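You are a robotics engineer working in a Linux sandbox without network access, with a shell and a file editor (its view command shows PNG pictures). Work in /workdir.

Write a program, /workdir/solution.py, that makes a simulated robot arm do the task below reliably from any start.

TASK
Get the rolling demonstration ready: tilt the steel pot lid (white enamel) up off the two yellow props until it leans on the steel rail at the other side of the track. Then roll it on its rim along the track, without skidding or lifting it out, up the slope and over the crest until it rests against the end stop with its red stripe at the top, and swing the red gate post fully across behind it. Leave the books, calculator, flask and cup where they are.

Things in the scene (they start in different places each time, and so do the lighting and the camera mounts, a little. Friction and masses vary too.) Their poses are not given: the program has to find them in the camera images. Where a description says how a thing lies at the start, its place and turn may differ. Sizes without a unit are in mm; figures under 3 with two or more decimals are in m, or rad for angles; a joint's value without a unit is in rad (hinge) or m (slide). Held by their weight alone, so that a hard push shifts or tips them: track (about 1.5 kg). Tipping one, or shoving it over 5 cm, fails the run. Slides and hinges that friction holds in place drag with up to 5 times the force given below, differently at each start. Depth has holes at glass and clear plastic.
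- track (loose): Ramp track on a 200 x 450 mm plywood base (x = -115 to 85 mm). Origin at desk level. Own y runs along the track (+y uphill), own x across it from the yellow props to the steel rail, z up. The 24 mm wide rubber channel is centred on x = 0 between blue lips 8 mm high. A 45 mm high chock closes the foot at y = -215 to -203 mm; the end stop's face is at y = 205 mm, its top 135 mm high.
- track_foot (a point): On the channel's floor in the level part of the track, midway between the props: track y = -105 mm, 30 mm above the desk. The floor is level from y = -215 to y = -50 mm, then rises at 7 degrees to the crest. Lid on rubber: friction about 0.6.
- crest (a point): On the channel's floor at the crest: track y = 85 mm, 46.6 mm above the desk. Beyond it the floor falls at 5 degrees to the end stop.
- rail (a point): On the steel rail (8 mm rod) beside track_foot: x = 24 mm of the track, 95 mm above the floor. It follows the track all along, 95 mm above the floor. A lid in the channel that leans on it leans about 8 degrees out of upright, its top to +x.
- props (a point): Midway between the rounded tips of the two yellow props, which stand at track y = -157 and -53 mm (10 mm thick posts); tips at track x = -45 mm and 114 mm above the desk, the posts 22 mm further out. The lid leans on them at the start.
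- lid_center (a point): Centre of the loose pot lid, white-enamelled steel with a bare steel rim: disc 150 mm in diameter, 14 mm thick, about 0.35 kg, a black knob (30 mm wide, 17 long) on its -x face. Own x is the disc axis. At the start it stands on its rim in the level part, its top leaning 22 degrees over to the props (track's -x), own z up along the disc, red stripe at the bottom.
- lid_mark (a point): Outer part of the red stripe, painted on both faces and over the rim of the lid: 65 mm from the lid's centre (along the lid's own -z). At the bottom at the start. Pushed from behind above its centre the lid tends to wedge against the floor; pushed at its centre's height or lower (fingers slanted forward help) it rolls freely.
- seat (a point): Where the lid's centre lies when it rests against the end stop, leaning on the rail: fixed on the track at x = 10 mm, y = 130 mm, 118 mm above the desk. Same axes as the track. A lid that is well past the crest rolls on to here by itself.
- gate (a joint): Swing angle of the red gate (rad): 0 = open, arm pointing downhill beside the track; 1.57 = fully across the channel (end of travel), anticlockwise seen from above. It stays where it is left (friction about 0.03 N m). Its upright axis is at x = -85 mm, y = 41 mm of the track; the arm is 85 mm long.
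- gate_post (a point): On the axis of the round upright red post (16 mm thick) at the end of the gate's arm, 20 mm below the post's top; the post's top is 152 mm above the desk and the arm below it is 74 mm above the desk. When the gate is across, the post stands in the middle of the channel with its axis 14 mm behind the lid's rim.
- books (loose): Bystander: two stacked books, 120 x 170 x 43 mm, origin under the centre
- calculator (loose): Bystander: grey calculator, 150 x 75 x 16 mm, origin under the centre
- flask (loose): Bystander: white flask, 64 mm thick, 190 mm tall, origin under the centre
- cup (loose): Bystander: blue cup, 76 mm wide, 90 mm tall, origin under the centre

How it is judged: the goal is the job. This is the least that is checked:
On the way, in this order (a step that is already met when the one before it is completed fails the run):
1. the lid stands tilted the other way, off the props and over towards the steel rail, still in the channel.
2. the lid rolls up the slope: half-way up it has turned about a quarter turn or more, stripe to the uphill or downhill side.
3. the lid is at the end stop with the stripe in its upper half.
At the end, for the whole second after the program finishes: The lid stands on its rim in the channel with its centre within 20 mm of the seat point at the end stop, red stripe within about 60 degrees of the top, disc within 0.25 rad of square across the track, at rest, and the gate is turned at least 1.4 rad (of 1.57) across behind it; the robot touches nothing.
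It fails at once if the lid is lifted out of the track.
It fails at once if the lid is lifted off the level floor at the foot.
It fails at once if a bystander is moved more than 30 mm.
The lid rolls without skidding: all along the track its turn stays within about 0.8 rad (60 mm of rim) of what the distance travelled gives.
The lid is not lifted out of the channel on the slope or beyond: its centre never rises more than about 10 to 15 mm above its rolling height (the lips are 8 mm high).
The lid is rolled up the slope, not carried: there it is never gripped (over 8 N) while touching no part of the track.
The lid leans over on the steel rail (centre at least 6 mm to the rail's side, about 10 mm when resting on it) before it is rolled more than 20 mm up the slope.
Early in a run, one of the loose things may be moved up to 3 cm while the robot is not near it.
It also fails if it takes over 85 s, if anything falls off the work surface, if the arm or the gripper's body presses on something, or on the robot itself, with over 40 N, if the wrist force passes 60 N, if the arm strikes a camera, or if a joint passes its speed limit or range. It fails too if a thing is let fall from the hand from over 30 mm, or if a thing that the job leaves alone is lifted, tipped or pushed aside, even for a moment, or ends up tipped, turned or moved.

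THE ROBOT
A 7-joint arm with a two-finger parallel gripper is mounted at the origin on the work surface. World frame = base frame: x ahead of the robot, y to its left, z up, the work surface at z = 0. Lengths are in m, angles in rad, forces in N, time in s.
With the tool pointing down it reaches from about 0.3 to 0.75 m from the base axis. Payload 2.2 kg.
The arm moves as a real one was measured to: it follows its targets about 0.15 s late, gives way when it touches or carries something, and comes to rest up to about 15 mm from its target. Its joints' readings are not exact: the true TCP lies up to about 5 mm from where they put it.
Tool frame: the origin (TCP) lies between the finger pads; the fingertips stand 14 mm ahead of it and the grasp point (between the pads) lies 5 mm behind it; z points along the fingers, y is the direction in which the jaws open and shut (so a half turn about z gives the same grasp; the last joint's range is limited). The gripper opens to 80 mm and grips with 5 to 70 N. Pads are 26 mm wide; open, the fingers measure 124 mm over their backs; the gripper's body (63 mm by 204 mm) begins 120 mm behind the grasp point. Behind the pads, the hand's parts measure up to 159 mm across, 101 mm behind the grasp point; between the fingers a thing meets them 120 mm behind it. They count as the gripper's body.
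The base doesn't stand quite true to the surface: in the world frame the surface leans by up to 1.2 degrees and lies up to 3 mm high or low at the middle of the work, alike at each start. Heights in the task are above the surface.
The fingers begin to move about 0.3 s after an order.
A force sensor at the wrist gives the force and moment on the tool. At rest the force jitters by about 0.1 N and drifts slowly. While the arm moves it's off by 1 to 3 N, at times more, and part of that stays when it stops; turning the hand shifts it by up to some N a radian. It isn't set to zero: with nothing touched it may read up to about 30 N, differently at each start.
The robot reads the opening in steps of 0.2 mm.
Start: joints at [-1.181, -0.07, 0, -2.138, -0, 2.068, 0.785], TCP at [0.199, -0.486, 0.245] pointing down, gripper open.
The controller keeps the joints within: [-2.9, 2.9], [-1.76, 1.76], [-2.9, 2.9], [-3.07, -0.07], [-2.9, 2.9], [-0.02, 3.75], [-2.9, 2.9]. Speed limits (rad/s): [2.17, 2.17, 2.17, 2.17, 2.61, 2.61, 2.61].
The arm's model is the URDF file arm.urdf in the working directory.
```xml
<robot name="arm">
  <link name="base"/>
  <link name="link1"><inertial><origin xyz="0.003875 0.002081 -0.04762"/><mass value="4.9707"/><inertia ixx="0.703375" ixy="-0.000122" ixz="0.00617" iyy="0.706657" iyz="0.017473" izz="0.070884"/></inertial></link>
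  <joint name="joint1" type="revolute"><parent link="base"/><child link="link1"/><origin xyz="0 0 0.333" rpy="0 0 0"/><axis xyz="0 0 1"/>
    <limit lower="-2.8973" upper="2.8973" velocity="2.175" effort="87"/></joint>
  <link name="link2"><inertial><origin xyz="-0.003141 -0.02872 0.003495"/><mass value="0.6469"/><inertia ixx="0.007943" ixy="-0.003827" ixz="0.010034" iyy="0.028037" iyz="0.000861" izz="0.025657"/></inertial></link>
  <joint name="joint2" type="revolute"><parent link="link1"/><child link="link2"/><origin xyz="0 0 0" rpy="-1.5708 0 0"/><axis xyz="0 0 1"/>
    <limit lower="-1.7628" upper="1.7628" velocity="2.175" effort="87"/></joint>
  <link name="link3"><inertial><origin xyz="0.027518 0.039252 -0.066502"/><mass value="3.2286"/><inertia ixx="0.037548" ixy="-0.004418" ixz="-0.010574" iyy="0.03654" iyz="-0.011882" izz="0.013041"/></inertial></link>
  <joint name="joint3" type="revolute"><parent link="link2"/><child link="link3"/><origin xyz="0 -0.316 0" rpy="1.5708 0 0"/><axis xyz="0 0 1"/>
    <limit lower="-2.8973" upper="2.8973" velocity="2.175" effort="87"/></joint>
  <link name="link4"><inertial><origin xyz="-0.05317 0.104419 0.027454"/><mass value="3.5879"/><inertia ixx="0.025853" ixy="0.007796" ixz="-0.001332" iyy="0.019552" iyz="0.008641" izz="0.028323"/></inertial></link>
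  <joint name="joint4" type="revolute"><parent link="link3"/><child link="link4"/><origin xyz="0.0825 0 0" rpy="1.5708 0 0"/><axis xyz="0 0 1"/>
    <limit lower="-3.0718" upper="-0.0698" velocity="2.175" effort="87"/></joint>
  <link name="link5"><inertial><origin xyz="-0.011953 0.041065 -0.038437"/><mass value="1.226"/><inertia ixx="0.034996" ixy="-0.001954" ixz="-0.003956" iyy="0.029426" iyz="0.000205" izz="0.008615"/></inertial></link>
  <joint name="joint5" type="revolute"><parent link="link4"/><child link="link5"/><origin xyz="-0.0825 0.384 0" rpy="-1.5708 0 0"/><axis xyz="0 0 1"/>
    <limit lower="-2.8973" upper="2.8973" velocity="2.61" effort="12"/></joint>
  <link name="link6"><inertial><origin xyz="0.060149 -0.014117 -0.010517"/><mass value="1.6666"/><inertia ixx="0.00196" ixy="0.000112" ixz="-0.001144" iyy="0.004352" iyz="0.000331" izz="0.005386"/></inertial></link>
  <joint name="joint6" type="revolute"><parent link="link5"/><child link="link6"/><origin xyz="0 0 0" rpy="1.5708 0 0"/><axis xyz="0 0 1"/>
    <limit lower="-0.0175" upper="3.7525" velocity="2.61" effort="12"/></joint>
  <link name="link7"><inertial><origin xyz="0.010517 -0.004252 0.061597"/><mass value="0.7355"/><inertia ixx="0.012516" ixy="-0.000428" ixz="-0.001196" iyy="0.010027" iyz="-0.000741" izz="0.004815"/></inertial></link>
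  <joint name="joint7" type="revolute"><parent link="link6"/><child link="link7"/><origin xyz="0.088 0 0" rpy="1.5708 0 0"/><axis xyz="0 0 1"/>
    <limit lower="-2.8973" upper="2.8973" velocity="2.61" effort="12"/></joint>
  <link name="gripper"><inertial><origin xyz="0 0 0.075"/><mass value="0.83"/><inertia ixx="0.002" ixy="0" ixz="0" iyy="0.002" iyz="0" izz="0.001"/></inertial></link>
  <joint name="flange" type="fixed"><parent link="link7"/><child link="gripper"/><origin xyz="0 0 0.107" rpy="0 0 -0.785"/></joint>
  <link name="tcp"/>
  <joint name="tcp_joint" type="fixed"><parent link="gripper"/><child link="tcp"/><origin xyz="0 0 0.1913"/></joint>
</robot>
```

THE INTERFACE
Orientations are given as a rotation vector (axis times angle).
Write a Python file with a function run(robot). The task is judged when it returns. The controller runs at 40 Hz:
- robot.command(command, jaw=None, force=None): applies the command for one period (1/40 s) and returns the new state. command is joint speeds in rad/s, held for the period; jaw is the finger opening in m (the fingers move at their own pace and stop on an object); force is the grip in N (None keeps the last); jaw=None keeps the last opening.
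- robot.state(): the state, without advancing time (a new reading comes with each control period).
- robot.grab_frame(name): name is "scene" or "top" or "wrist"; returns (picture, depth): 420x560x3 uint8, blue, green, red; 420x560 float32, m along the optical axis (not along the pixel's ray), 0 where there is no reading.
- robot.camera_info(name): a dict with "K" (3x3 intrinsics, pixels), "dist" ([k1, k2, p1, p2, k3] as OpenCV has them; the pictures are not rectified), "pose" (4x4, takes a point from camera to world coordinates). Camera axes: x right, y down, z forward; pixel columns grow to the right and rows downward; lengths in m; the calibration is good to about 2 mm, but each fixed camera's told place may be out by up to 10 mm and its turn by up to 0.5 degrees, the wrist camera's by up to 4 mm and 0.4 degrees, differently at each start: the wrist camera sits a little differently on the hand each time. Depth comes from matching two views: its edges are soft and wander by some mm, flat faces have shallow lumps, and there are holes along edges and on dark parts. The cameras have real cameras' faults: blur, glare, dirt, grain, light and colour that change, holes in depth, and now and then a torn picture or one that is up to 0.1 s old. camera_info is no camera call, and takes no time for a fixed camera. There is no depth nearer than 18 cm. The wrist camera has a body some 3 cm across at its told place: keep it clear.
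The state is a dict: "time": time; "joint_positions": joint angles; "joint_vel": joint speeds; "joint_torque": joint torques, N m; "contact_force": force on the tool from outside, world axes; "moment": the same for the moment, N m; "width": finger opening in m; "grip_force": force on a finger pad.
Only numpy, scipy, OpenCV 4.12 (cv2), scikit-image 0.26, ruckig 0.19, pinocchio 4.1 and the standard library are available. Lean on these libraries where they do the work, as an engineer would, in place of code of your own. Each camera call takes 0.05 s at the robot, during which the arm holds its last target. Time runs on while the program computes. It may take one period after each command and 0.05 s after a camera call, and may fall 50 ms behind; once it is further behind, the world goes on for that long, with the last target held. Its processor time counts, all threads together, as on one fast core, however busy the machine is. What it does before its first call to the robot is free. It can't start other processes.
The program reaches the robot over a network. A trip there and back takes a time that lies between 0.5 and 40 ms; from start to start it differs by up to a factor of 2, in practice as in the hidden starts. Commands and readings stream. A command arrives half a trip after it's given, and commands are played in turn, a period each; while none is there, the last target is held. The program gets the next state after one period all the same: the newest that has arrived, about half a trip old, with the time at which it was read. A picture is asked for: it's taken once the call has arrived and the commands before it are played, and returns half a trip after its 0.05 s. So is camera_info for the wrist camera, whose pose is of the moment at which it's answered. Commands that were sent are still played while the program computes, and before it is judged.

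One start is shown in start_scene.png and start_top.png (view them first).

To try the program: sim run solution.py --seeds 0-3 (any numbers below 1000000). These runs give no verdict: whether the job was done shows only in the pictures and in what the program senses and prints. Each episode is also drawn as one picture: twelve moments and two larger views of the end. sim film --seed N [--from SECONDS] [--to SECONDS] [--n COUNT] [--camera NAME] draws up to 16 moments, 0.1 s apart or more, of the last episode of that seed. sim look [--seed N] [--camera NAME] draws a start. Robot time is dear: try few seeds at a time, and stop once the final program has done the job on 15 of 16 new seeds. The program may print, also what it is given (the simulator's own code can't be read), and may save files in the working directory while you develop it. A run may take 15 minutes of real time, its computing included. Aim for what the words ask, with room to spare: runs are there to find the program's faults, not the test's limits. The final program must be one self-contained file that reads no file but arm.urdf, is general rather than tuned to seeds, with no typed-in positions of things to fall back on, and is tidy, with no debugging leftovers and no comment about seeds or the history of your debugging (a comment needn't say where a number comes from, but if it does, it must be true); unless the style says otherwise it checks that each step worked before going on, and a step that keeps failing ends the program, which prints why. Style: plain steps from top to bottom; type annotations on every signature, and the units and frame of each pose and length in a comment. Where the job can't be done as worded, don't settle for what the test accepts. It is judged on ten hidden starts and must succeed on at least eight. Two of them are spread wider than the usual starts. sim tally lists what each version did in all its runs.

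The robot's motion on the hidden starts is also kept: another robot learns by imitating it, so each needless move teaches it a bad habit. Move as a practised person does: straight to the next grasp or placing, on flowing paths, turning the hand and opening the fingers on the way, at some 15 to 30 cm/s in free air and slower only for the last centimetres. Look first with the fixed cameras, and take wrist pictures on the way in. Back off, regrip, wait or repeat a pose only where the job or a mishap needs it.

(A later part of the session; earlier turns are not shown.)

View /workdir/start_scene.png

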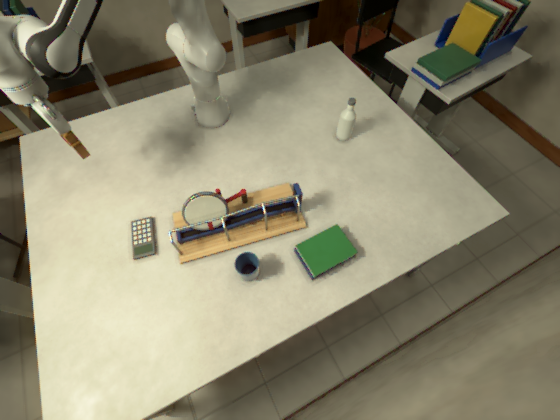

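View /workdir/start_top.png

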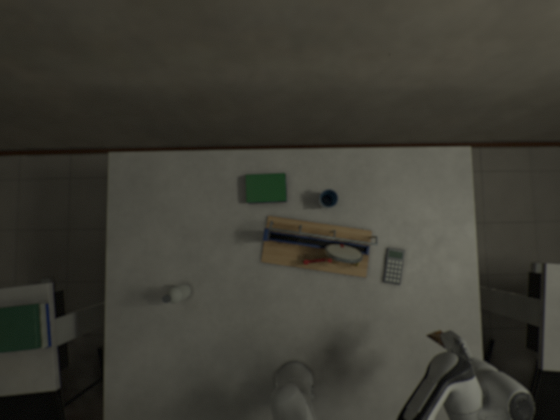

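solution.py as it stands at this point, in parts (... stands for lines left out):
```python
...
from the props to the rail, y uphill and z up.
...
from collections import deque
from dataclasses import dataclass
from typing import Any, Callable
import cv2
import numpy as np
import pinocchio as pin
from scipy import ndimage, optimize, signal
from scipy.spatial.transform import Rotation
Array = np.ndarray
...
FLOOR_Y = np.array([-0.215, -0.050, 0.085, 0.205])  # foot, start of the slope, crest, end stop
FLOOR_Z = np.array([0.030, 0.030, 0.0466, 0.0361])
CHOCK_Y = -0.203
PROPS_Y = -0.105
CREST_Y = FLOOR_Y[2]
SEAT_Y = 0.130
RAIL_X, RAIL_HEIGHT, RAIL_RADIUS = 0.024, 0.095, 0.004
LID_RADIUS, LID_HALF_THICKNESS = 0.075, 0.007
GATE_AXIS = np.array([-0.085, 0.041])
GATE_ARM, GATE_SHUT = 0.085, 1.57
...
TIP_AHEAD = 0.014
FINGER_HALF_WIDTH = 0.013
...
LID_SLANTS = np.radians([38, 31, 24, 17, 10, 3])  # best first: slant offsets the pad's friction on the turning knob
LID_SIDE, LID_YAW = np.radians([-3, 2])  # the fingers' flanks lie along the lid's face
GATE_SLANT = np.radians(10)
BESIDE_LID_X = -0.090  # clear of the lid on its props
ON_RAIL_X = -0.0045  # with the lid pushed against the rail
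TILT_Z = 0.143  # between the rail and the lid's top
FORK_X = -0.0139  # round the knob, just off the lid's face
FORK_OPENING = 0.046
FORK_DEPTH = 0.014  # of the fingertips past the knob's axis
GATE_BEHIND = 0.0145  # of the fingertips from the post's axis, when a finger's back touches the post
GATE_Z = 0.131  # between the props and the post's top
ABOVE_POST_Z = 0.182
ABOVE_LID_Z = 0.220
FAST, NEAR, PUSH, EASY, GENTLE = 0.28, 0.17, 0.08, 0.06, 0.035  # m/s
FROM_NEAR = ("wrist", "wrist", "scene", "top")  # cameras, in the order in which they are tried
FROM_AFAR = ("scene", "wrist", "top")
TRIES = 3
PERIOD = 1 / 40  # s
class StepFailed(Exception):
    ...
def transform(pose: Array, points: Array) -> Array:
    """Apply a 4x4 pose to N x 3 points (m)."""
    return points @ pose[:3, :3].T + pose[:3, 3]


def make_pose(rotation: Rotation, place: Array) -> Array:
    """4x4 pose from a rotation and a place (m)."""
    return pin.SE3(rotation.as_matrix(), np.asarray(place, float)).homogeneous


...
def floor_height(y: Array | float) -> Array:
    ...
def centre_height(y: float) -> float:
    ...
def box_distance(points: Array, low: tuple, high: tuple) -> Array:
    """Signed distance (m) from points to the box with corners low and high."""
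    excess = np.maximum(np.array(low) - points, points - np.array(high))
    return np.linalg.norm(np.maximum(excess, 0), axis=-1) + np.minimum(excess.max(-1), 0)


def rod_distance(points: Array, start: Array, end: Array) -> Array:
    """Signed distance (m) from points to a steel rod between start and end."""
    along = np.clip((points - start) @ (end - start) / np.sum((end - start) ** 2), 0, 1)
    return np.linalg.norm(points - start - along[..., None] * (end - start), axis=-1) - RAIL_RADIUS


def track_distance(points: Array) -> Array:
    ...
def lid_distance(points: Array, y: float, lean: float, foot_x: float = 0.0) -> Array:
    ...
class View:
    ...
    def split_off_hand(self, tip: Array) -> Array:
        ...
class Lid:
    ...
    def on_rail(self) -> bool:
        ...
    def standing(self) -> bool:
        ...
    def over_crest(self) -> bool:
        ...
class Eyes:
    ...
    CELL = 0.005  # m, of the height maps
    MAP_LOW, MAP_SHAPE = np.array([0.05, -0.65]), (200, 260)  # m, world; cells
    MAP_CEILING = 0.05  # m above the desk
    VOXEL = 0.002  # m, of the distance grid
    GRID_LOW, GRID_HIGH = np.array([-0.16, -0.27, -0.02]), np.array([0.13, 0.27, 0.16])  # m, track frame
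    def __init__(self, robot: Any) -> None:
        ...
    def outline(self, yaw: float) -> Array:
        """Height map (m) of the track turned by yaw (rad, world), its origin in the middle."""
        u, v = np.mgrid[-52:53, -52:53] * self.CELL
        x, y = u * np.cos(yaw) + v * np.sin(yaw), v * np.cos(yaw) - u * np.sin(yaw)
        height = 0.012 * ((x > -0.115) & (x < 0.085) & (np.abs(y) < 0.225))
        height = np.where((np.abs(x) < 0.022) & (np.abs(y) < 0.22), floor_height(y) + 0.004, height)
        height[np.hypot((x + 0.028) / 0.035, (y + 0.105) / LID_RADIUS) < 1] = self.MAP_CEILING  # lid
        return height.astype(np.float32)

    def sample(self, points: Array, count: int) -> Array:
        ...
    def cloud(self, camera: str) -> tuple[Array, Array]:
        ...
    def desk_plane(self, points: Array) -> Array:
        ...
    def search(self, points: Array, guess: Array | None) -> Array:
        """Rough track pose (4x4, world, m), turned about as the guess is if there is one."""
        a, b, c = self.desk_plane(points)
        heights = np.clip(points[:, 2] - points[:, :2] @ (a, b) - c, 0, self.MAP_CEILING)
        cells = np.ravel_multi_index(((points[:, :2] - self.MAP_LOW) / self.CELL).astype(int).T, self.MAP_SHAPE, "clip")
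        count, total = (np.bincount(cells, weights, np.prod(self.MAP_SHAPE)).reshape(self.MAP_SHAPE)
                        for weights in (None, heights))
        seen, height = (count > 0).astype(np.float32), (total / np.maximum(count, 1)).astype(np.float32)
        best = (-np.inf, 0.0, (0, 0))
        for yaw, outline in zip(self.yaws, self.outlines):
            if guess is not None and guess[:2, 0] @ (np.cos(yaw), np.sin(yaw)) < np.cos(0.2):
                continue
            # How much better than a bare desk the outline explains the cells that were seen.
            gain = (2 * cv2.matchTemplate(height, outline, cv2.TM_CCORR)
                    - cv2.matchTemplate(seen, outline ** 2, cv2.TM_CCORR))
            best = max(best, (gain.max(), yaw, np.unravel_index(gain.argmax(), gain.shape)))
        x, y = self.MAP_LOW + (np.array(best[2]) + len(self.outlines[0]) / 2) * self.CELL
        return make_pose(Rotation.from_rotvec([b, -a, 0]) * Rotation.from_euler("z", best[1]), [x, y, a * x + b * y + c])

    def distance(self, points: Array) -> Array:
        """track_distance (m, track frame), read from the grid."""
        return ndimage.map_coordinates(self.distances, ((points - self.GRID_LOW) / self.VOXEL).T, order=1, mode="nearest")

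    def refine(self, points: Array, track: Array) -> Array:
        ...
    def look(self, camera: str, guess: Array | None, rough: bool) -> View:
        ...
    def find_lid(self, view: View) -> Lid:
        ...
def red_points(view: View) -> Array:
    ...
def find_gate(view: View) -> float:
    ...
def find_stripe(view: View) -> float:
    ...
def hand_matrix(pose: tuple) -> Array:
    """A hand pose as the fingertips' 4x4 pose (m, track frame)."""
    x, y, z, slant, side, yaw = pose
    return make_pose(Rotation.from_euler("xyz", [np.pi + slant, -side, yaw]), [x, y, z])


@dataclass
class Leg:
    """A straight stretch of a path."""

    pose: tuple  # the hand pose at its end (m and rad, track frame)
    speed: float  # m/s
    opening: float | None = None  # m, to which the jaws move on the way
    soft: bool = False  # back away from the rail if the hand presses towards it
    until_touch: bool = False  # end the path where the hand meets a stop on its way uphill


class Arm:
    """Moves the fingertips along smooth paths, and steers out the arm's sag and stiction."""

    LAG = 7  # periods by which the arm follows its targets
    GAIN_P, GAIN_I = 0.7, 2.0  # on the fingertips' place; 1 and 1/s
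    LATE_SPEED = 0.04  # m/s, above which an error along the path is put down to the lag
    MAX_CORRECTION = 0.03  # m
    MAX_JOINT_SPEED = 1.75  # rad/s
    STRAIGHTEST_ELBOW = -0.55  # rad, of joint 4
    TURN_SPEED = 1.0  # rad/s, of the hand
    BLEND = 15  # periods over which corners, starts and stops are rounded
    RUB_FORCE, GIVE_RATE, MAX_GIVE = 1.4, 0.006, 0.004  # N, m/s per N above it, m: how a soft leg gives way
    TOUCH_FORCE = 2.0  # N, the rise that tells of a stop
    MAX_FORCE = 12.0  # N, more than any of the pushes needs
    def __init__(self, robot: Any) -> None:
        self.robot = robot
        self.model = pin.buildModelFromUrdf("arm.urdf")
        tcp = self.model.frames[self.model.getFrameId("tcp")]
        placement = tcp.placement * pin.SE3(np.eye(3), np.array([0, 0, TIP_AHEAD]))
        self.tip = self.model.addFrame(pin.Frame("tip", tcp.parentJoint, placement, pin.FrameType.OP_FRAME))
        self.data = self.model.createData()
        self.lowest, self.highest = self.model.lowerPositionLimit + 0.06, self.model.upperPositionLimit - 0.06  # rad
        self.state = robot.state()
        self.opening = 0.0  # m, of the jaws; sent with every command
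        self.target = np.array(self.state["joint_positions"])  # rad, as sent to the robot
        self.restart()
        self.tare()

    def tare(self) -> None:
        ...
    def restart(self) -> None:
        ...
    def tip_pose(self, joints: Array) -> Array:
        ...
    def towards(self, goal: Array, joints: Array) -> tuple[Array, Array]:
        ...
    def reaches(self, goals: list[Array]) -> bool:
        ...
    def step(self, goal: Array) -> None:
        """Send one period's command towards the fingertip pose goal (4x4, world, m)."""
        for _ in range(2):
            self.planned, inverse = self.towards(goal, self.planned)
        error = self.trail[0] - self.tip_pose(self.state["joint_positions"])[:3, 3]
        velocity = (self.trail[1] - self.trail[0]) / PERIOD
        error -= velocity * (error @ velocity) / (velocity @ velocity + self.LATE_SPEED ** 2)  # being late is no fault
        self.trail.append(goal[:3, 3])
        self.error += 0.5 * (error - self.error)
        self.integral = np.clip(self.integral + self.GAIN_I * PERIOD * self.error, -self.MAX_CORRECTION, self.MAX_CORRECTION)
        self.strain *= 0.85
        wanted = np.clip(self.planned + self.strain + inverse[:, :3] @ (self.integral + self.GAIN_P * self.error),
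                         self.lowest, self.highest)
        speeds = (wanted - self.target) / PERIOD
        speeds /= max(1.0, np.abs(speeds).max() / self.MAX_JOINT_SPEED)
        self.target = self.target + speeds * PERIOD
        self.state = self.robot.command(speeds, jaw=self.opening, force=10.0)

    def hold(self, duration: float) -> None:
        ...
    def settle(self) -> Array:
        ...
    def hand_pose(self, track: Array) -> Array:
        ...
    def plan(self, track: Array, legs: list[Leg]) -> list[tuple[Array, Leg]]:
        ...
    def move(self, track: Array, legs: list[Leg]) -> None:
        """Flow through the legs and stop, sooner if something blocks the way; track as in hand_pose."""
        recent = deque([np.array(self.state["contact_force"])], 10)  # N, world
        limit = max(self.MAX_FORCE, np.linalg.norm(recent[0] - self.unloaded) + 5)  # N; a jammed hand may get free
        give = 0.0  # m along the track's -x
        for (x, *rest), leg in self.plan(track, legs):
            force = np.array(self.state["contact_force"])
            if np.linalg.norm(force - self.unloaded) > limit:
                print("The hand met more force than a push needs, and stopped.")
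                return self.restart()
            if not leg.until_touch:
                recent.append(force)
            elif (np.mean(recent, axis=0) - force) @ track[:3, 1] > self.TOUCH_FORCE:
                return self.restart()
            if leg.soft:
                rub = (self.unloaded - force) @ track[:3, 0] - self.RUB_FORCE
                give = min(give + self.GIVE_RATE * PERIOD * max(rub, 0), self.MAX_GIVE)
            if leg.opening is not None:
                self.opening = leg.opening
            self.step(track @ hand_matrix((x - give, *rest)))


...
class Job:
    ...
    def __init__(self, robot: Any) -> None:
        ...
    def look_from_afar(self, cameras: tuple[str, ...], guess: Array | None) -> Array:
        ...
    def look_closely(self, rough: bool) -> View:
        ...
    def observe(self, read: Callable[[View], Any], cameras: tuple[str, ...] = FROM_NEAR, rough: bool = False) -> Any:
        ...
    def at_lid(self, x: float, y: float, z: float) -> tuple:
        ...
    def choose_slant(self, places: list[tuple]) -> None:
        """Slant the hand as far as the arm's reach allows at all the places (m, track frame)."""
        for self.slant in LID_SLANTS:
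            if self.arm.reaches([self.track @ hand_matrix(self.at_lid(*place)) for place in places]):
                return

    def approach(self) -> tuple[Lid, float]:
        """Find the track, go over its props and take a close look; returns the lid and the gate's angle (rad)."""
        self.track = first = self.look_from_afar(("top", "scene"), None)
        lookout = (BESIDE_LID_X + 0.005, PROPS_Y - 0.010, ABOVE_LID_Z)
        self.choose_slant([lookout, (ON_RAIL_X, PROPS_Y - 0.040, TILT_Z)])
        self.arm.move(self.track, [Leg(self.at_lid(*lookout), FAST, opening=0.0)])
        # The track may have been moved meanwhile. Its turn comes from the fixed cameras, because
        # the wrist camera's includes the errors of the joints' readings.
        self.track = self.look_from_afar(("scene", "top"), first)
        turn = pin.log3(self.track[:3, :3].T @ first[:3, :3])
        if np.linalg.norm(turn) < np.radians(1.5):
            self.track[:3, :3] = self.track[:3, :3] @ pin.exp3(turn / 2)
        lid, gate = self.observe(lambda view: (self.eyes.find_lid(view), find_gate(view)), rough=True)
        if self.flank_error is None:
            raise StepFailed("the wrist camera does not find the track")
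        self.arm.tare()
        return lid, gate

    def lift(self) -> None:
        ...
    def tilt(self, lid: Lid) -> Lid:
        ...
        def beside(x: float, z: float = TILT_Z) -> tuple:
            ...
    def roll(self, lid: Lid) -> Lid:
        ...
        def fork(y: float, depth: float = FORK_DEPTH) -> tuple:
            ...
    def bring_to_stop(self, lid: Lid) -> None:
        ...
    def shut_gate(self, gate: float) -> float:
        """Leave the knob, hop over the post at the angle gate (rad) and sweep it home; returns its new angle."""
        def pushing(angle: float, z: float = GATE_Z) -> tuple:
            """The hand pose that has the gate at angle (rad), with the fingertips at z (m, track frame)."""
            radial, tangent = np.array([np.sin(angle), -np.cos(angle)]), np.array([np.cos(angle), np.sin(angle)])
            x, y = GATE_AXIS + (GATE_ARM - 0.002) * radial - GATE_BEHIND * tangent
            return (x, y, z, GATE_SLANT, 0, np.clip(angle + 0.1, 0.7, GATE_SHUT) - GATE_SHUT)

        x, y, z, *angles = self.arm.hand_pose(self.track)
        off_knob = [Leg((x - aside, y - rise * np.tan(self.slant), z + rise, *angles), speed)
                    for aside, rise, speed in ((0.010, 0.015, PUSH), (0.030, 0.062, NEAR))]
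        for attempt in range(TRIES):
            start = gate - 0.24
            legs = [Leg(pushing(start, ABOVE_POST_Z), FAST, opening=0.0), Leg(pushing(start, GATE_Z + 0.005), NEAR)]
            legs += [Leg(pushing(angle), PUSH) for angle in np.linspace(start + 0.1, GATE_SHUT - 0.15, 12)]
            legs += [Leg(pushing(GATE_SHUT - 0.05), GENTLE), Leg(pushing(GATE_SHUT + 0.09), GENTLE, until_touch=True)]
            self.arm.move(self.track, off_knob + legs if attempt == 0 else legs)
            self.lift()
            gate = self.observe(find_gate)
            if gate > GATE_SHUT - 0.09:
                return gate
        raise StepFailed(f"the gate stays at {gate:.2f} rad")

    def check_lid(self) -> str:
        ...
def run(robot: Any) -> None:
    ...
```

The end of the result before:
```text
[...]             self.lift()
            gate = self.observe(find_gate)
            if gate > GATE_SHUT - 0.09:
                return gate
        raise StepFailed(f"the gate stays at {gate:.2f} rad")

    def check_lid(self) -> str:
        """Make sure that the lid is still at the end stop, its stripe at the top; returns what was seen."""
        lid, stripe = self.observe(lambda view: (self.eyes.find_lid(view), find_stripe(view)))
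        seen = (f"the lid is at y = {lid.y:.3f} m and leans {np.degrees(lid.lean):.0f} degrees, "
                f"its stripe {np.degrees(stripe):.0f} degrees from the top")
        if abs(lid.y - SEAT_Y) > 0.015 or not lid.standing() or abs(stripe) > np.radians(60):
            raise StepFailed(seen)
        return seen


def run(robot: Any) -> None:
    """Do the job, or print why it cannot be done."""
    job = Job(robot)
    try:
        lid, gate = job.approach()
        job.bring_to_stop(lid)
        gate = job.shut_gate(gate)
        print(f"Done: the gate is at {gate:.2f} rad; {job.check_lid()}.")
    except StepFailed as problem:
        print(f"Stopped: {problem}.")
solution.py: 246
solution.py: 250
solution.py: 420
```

```bash
cd /workdir; python - <<'E'
s=open('solution.py').read()
def rep(a,b):
    global s
    assert a in s,a
    s=s.replace(a,b)
rep('''        return make_pose(Rotation.from_rotvec([b, -a, 0]) * Rotation.from_euler("z", best[1]), [x, y, a * x + b * y + c])
''','''        rotation = Rotation.from_rotvec([b, -a, 0]) * Rotation.from_euler("z", best[1])
        return make_pose(rotation, np.array([x, y, a * x + b * y + c]))
''')
rep('''        return ndimage.map_coordinates(self.distances, ((points - self.GRID_LOW) / self.VOXEL).T, order=1, mode="nearest")
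''','''        voxels = (points - self.GRID_LOW) / self.VOXEL
        return ndimage.map_coordinates(self.distances, voxels.T, order=1, mode="nearest")
''')
rep("self.GAIN_I * PERIOD * self.error, -self.MAX_CORRECTION, self.MAX_CORRECTION)","self.GAIN_I * PERIOD * self.error,\n                                -self.MAX_CORRECTION, self.MAX_CORRECTION)")
rep("MAX_FORCE = 12.0","MAX_FORCE = 15.0")
rep('''        for self.slant in LID_SLANTS:
''','''        for slant in LID_SLANTS:
            self.slant = slant
''')
rep("                return self.restart()\n","                self.restart()\n                return\n")
rep("(y + 0.105) / LID_RADIUS","(y - PROPS_Y) / LID_RADIUS")
rep("[np.pi + slant, -side, yaw]), [x, y, z])","[np.pi + slant, -side, yaw]), np.array([x, y, z]))")
rep("np.asarray(place, float)","place")
rep('"""Apply a 4x4 pose to N x 3 points (m)."""','"""N x 3 points (m) taken from the frame that the 4x4 pose describes into its parent frame."""')
rep('"""4x4 pose from a rotation and a place (m)."""','"""4x4 pose from a rotation and a place (m), both in the parent frame."""')
rep('"""Signed distance (m) from points to the box with corners low and high."""','"""Signed distance from points to the box with corners low and high (m, track frame)."""')
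rep('"""Signed distance (m) from points to a steel rod between start and end."""','"""Signed distance from points to a steel rod between start and end (m, track frame)."""')
rep('"""Rough track pose (4x4, world, m), turned about as the guess is if there is one."""','"""Rough track pose (4x4, world, m) among the points (m, world), turned about like the guess if any."""')
rep("        lookout = (BESIDE_LID_X + 0.005, PROPS_Y - 0.010, ABOVE_LID_Z)\n","        lookout = (BESIDE_LID_X + 0.005, PROPS_Y - 0.010, ABOVE_LID_Z)  # m, track frame\n")
rep("        x, y, z, *angles = self.arm.hand_pose(self.track)\n","        x, y, z, *angles = self.arm.hand_pose(self.track)  # m and rad, track frame\n")
open('solution.py','w').write(s)
E
awk 'length>120{print FILENAME": "FNR}' solution.py; sed -n 293,392p solution.py; sim run solution.py --seeds 100-103
```

```text
        return Lid(float(fit.x[0]), float(fit.x[1]))


def red_points(view: View) -> Array:
    """The red ones of the view's points (m, track frame)."""
    blue, green, red = view.colours.astype(float).T
    return view.points[(red > 1.35 * np.maximum(blue, green)) & (red - green > 2 * (green - blue))]


def find_gate(view: View) -> float:
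    """The gate's angle (rad), from the red points on its arm and post."""
    points = red_points(view)
    offset = points[:, :2] - GATE_AXIS
    angles = np.arctan2(offset[:, 0], -offset[:, 1])
    gate = ((np.abs(points[:, 2] - 0.11) < 0.05) & (np.abs(np.linalg.norm(offset, axis=1) - 0.07) < 0.03)
            & (np.abs(angles - GATE_SHUT / 2) < 1.1))
    if gate.sum() < 10:
        raise StepFailed("the gate is not in view")
    angles = angles[gate]
    angles = angles[np.abs(angles - np.median(angles)) < 0.25]
    return float(np.percentile(angles, [3, 97]).mean())


def find_stripe(view: View) -> float:
    """How far the stripe of the lid at the end stop is turned from the top (rad, positive uphill)."""
    points = red_points(view)
    points = points[(np.abs(points[:, 0] - 0.01) < 0.025) & (points[:, 1] > SEAT_Y - LID_RADIUS + 0.005)]
    if len(points) < 5:
        raise StepFailed("the stripe is not in view")
    _, y, z = np.median(points, axis=0)
    return float(np.arctan2(y - SEAT_Y, z - centre_height(SEAT_Y)))


# ---------------------------------------------------------------- moving


def hand_matrix(pose: tuple) -> Array:
    """A hand pose as the fingertips' 4x4 pose (m, track frame)."""
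    x, y, z, slant, side, yaw = pose
    return make_pose(Rotation.from_euler("xyz", [np.pi + slant, -side, yaw]), np.array([x, y, z]))


@dataclass
class Leg:
    """A straight stretch of a path."""

    pose: tuple  # the hand pose at its end (m and rad, track frame)
    speed: float  # m/s
    opening: float | None = None  # m, to which the jaws move on the way
    soft: bool = False  # back away from the rail if the hand presses towards it
    until_touch: bool = False  # end the path where the hand meets a stop on its way uphill


class Arm:
    """Moves the fingertips along smooth paths, and steers out the arm's sag and stiction."""

    LAG = 7  # periods by which the arm follows its targets
    GAIN_P, GAIN_I = 0.7, 2.0  # on the fingertips' place; 1 and 1/s
    LATE_SPEED = 0.04  # m/s, above which an error along the path is put down to the lag
    MAX_CORRECTION = 0.03  # m
    MAX_JOINT_SPEED = 1.75  # rad/s
    STRAIGHTEST_ELBOW = -0.55  # rad, of joint 4
    TURN_SPEED = 1.0  # rad/s, of the hand
    BLEND = 15  # periods over which corners, starts and stops are rounded
    RUB_FORCE, GIVE_RATE, MAX_GIVE = 1.4, 0.006, 0.004  # N, m/s per N above it, m: how a soft leg gives way
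    TOUCH_FORCE = 2.0  # N, the rise that tells of a stop
    MAX_FORCE = 15.0  # N, more than any of the pushes needs

    def __init__(self, robot: Any) -> None:
        self.robot = robot
        self.model = pin.buildModelFromUrdf("arm.urdf")
        tcp = self.model.frames[self.model.getFrameId("tcp")]
        placement = tcp.placement * pin.SE3(np.eye(3), np.array([0, 0, TIP_AHEAD]))
        self.tip = self.model.addFrame(pin.Frame("tip", tcp.parentJoint, placement, pin.FrameType.OP_FRAME))
        self.data = self.model.createData()
        self.lowest, self.highest = self.model.lowerPositionLimit + 0.06, self.model.upperPositionLimit - 0.06  # rad
        self.state = robot.state()
        self.opening = 0.0  # m, of the jaws; sent with every command
        self.target = np.array(self.state["joint_positions"])  # rad, as sent to the robot
        self.restart()
        self.tare()

    def tare(self) -> None:
        """Take the force now as that of the free hand."""
        self.unloaded = np.array(self.state["contact_force"])  # N, world

    def restart(self) -> None:
        """Let the next path begin where the arm is."""
        self.planned = np.array(self.state["joint_positions"])  # rad, on the path
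        self.strain = self.target - self.planned  # rad, left over from the last path, and let go gradually
        self.trail = deque([self.tip_pose(self.planned)[:3, 3]] * self.LAG, self.LAG)  # m, world
        self.error = np.zeros(3)  # m, world
        self.integral = np.zeros(3)  # m, world

    def tip_pose(self, joints: Array) -> Array:
        """Pose of the fingertips (4x4, world, m) at the joint angles (rad)."""
        pin.framesForwardKinematics(self.model, self.data, joints)
        return self.data.oMf[self.tip].homogeneous

    def towards(self, goal: Array, joints: Array) -> tuple[Array, Array]:
seed 100: ran (17.87 s, 0.71 s of it while the program computed)
  peaks (forces smoothed over 0.04 s; joint_speed as a share of its limit): {'wrist_N': 6.18, 'joint_speed': 0.56}
  printed:
    Done: the gate is at 1.59 rad; the lid is at y = 0.128 m and leans 9 degrees, its stripe -2 degrees from the top.
seed 101: ran (17.97 s, 0.72 s of it while the program computed)
  peaks (forces smoothed over 0.04 s; joint_speed as a share of its limit): {'wrist_N': 5.06, 'joint_speed': 0.52}
  printed:
    Done: the gate is at 1.60 rad; the lid is at y = 0.129 m and leans 1 degrees, its stripe -10 degrees from the top.
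seed 102: ran (17.72 s, 0.66 s of it while the program computed)
  peaks (forces smoothed over 0.04 s; joint_speed as a share of its limit): {'wrist_N': 5.11, 'joint_speed': 0.53}
  printed:
    Done: the gate is at 1.56 rad; the lid is at y = 0.129 m and leans 3 degrees, its stripe 1 degrees from the top.
seed 103: ran (18.02 s, 0.65 s of it while the program computed)
  peaks (forces smoothed over 0.04 s; joint_speed as a share of its limit): {'wrist_N': 4.14, 'joint_speed': 0.44}
  printed:
    Done: the gate is at 1.59 rad; the lid is at y = 0.129 m and leans 9 degrees, its stripe 8 degrees from the top.
seed 100 drawn, picture: /workdir/pics/film_30_100.png
seed 101 drawn, picture: /workdir/pics/film_30_101.png
seed 102 drawn, picture: /workdir/pics/film_30_102.png
seed 103 drawn, picture: /workdir/pics/film_30_103.png
4 run
```

View /workdir/pics/film_30_102.png

```bash
cd /workdir; sim run solution.py --seeds 104-109
```

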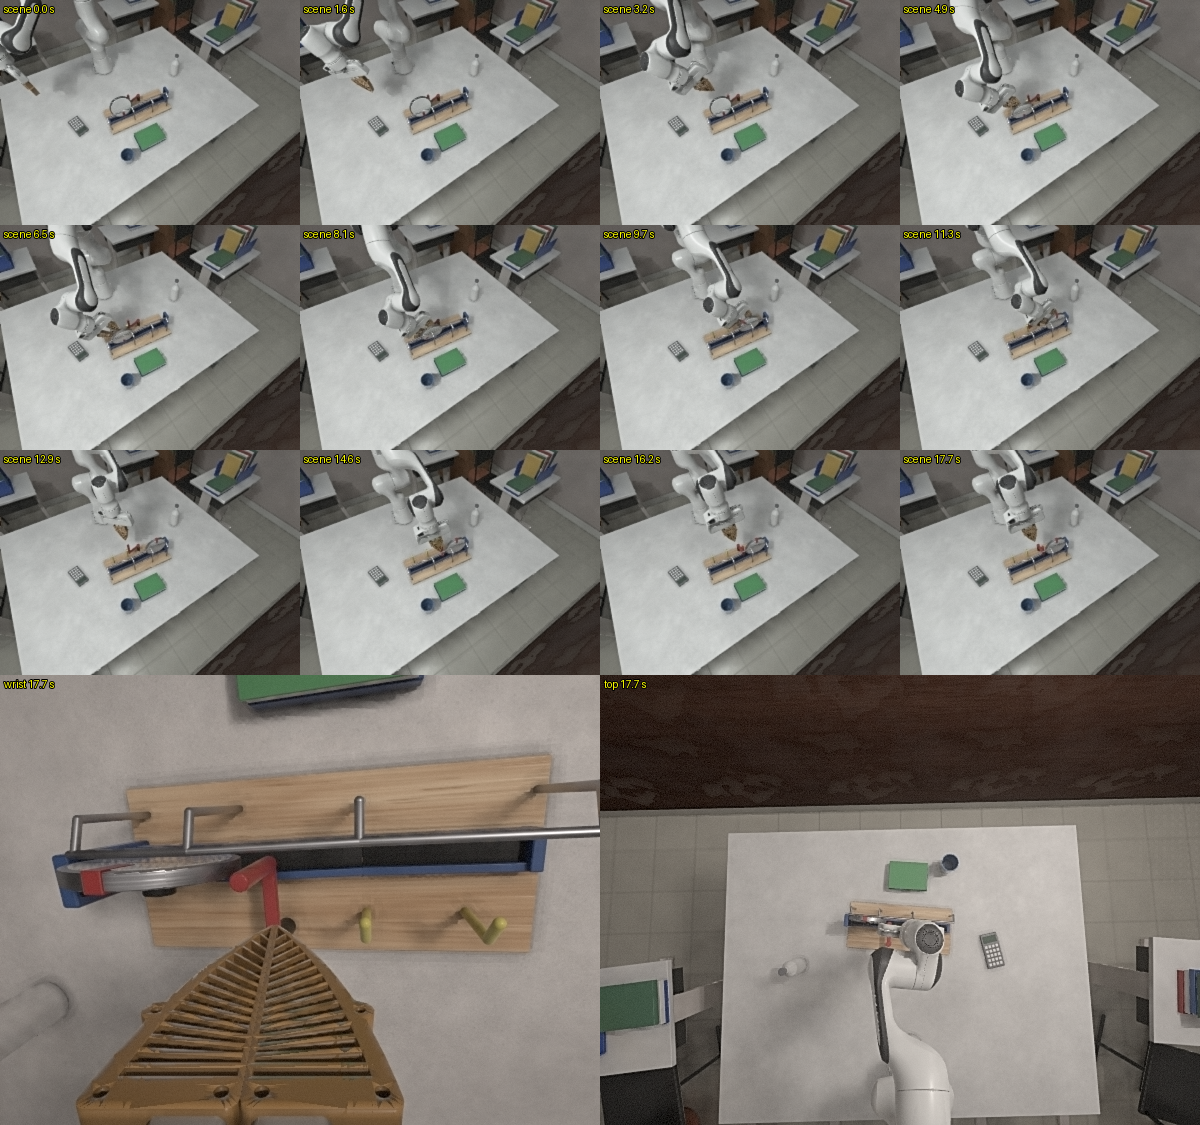

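```text
seed 104: ran (17.87 s, 0.67 s of it while the program computed)
  peaks (forces smoothed over 0.04 s; joint_speed as a share of its limit): {'wrist_N': 5.22, 'joint_speed': 0.57}
  printed:
    Done: the gate is at 1.59 rad; the lid is at y = 0.129 m and leans 7 degrees, its stripe -5 degrees from the top.
seed 105: ran (18.23 s, 0.52 s of it while the program computed)
  peaks (forces smoothed over 0.04 s; joint_speed as a share of its limit): {'wrist_N': 4.68, 'joint_speed': 0.54}
  printed:
    Done: the gate is at 1.61 rad; the lid is at y = 0.129 m and leans 4 degrees, its stripe 6 degrees from the top.
seed 106: ran (18.11 s, 0.62 s of it while the program computed)
  peaks (forces smoothed over 0.04 s; joint_speed as a share of its limit): {'wrist_N': 4.92, 'joint_speed': 0.52}
  printed:
    Done: the gate is at 1.60 rad; the lid is at y = 0.129 m and leans 6 degrees, its stripe 7 degrees from the top.
seed 107: ran (17.97 s, 0.61 s of it while the program computed)
  peaks (forces smoothed over 0.04 s; joint_speed as a share of its limit): {'wrist_N': 5.09, 'joint_speed': 0.45}
  printed:
    Done: the gate is at 1.57 rad; the lid is at y = 0.128 m and leans 9 degrees, its stripe 10 degrees from the top.
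seed 108: ran (18.14 s, 0.66 s of it while the program computed)
  peaks (forces smoothed over 0.04 s; joint_speed as a share of its limit): {'wrist_N': 4.54, 'joint_speed': 0.54}
  printed:
    Done: the gate is at 1.59 rad; the lid is at y = 0.129 m and leans 8 degrees, its stripe 9 degrees from the top.
seed 109: ran (18.01 s, 0.69 s of it while the program computed)
  peaks (forces smoothed over 0.04 s; joint_speed as a share of its limit): {'wrist_N': 5.81, 'joint_speed': 0.51}
  printed:
    Done: the gate is at 1.56 rad; the lid is at y = 0.128 m and leans 8 degrees, its stripe -16 degrees from the top.
seed 104 drawn, picture: /workdir/pics/film_36_104.png
seed 105 drawn, picture: /workdir/pics/film_36_105.png
seed 106 drawn, picture: /workdir/pics/film_36_106.png
seed 107 drawn, picture: /workdir/pics/film_36_107.png
seed 108 drawn, picture: /workdir/pics/film_36_108.png
seed 109 drawn, picture: /workdir/pics/film_36_109.png
6 run
```

```bash
cd /workdir; sim run solution.py --seeds 110-115 | grep -v drawn; sim tally; python - <<'E'
import cv2,glob,numpy as np
ims=[cv2.resize(cv2.imread(glob.glob(f'pics/film_*_{s}.png')[0])[675:,:600],(480,360)) for s in range(100,116)]
cv2.imwrite('dev/o.png',np.vstack([np.hstack(ims[i:i+4]) for i in range(0,16,4)]))
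E
```

View /workdir/dev/o.png

```text
seed 110: ran (17.68 s, 0.54 s of it while the program computed)
  peaks (forces smoothed over 0.04 s; joint_speed as a share of its limit): {'wrist_N': 4.21, 'joint_speed': 0.43}
  printed:
    Done: the gate is at 1.56 rad; the lid is at y = 0.128 m and leans 8 degrees, its stripe -8 degrees from the top.
seed 111: ran (18.3 s, 0.64 s of it while the program computed)
  peaks (forces smoothed over 0.04 s; joint_speed as a share of its limit): {'wrist_N': 4.6, 'joint_speed': 0.48}
  printed:
    Done: the gate is at 1.59 rad; the lid is at y = 0.130 m and leans 4 degrees, its stripe 7 degrees from the top.
seed 112: ran (17.92 s, 0.56 s of it while the program computed)
  peaks (forces smoothed over 0.04 s; joint_speed as a share of its limit): {'wrist_N': 5.26, 'joint_speed': 0.62}
  printed:
    Done: the gate is at 1.60 rad; the lid is at y = 0.129 m and leans 8 degrees, its stripe 1 degrees from the top.
seed 113: ran (18.31 s, 0.71 s of it while the program computed)
  peaks (forces smoothed over 0.04 s; joint_speed as a share of its limit): {'wrist_N': 4.2, 'joint_speed': 0.51}
  printed:
    Done: the gate is at 1.59 rad; the lid is at y = 0.128 m and leans 8 degrees, its stripe -8 degrees from the top.
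seed 114: ran (17.98 s, 0.62 s of it while the program computed)
  peaks (forces smoothed over 0.04 s; joint_speed as a share of its limit): {'wrist_N': 4.99, 'joint_speed': 0.53}
  printed:
    Done: the gate is at 1.60 rad; the lid is at y = 0.129 m and leans 6 degrees, its stripe -3 degrees from the top.
seed 115: ran (17.93 s, 0.59 s of it while the program computed)
  peaks (forces smoothed over 0.04 s; joint_speed as a share of its limit): {'wrist_N': 4.08, 'joint_speed': 0.44}
  printed:
    Done: the gate is at 1.59 rad; the lid is at y = 0.129 m and leans 8 degrees, its stripe 8 degrees from the top.
6 run
versions 1-1: 1 runs
version 2, dev/probe1.py: 3 runs, on seeds 0-2; peak wrist force 4 N, highest fall 0 mm, largest shift of a thing to be left alone 0 mm
version 3, dev/try.py: 1 runs, on seeds 0; peak wrist force 6 N, highest fall 0 mm, largest shift of a thing to be left alone 0 mm
version 4, dev/try.py: 3 runs, on seeds 0-2; peak wrist force 6 N, highest fall 2 mm, largest shift of a thing to be left alone 0 mm
version 5, dev/try.py: 1 runs, on seeds 0; peak wrist force 6 N, highest fall 0 mm, largest shift of a thing to be left alone 0 mm
version 6, dev/try.py: 1 runs, on seeds 1; peak wrist force 2 N, highest fall 0 mm, largest shift of a thing to be left alone 0 mm
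version 7, dev/try.py: 1 runs, on seeds 1; peak wrist force 8 N, highest fall 0 mm, largest shift of a thing to be left alone 0 mm
version 8, dev/try.py: 3 runs, on seeds 2-4; peak wrist force 9 N, highest fall 0 mm, largest shift of a thing to be left alone 0 mm
version 9, dev/try.py: 4 runs, on seeds 3-6; peak wrist force 6 N, highest fall 0 mm, largest shift of a thing to be left alone 0 mm
version 10, dev/try.py: 4 runs, on seeds 6-9; peak wrist force 5 N, highest fall 0 mm, largest shift of a thing to be left alone 0 mm
version 11, dev/try.py: 2 runs, on seeds 10-11; peak wrist force 17 N, highest fall 1 mm, largest shift of a thing to be left alone 0 mm
version 12, dev/try.py: 2 runs, on seeds 10-11; peak wrist force 6 N, highest fall 0 mm, largest shift of a thing to be left alone 0 mm
version 13, solution.py as it stands: 16 runs, on seeds 100-115; peak wrist force 6 N, highest fall 0 mm, largest shift of a thing to be left alone 0 mm
```

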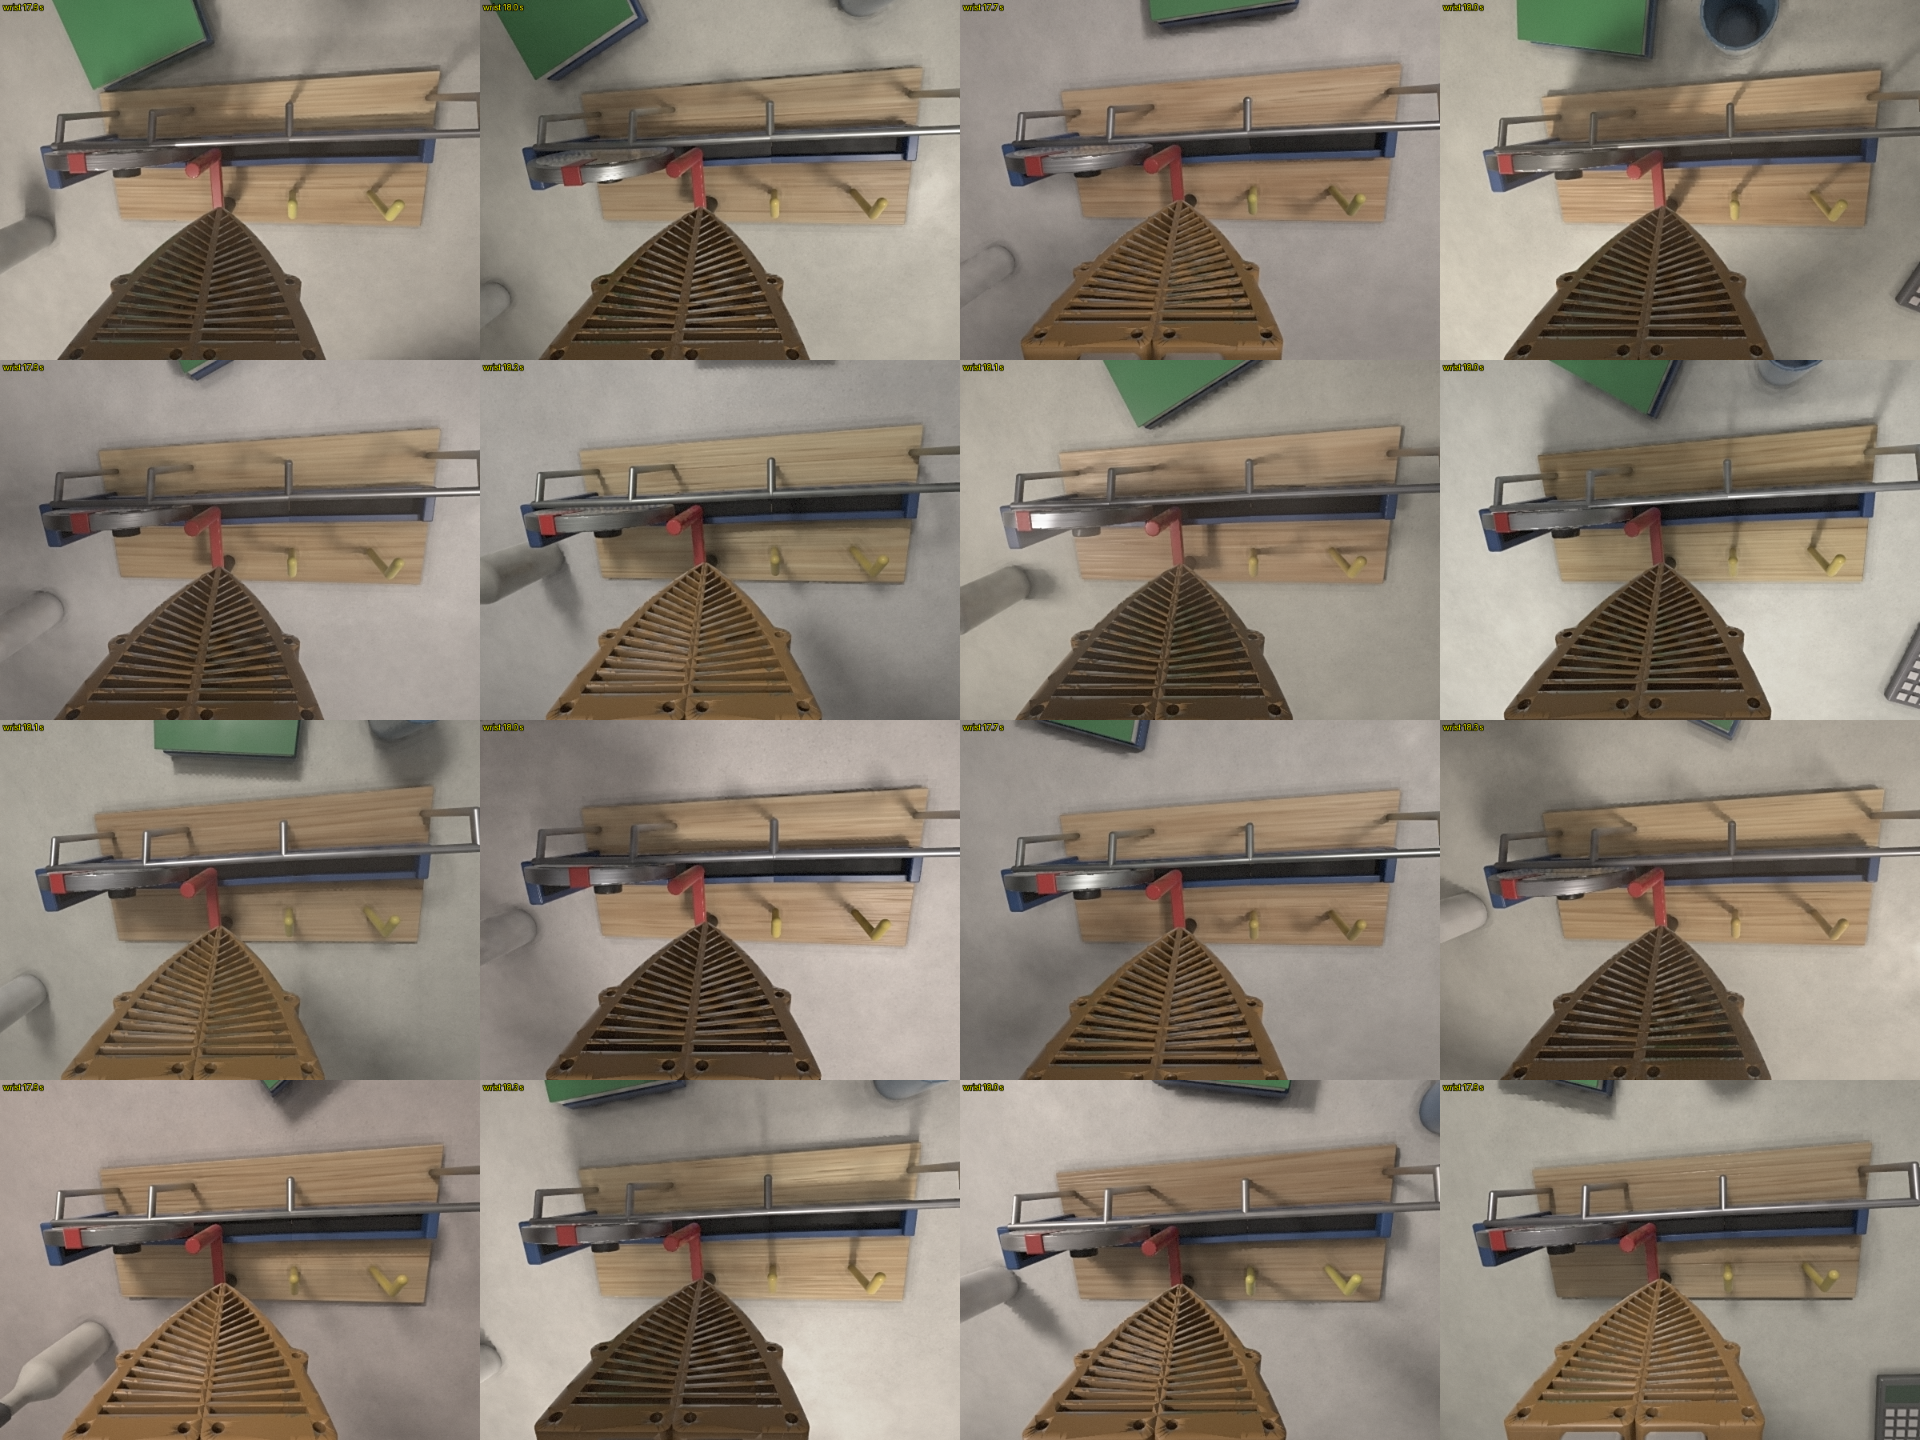

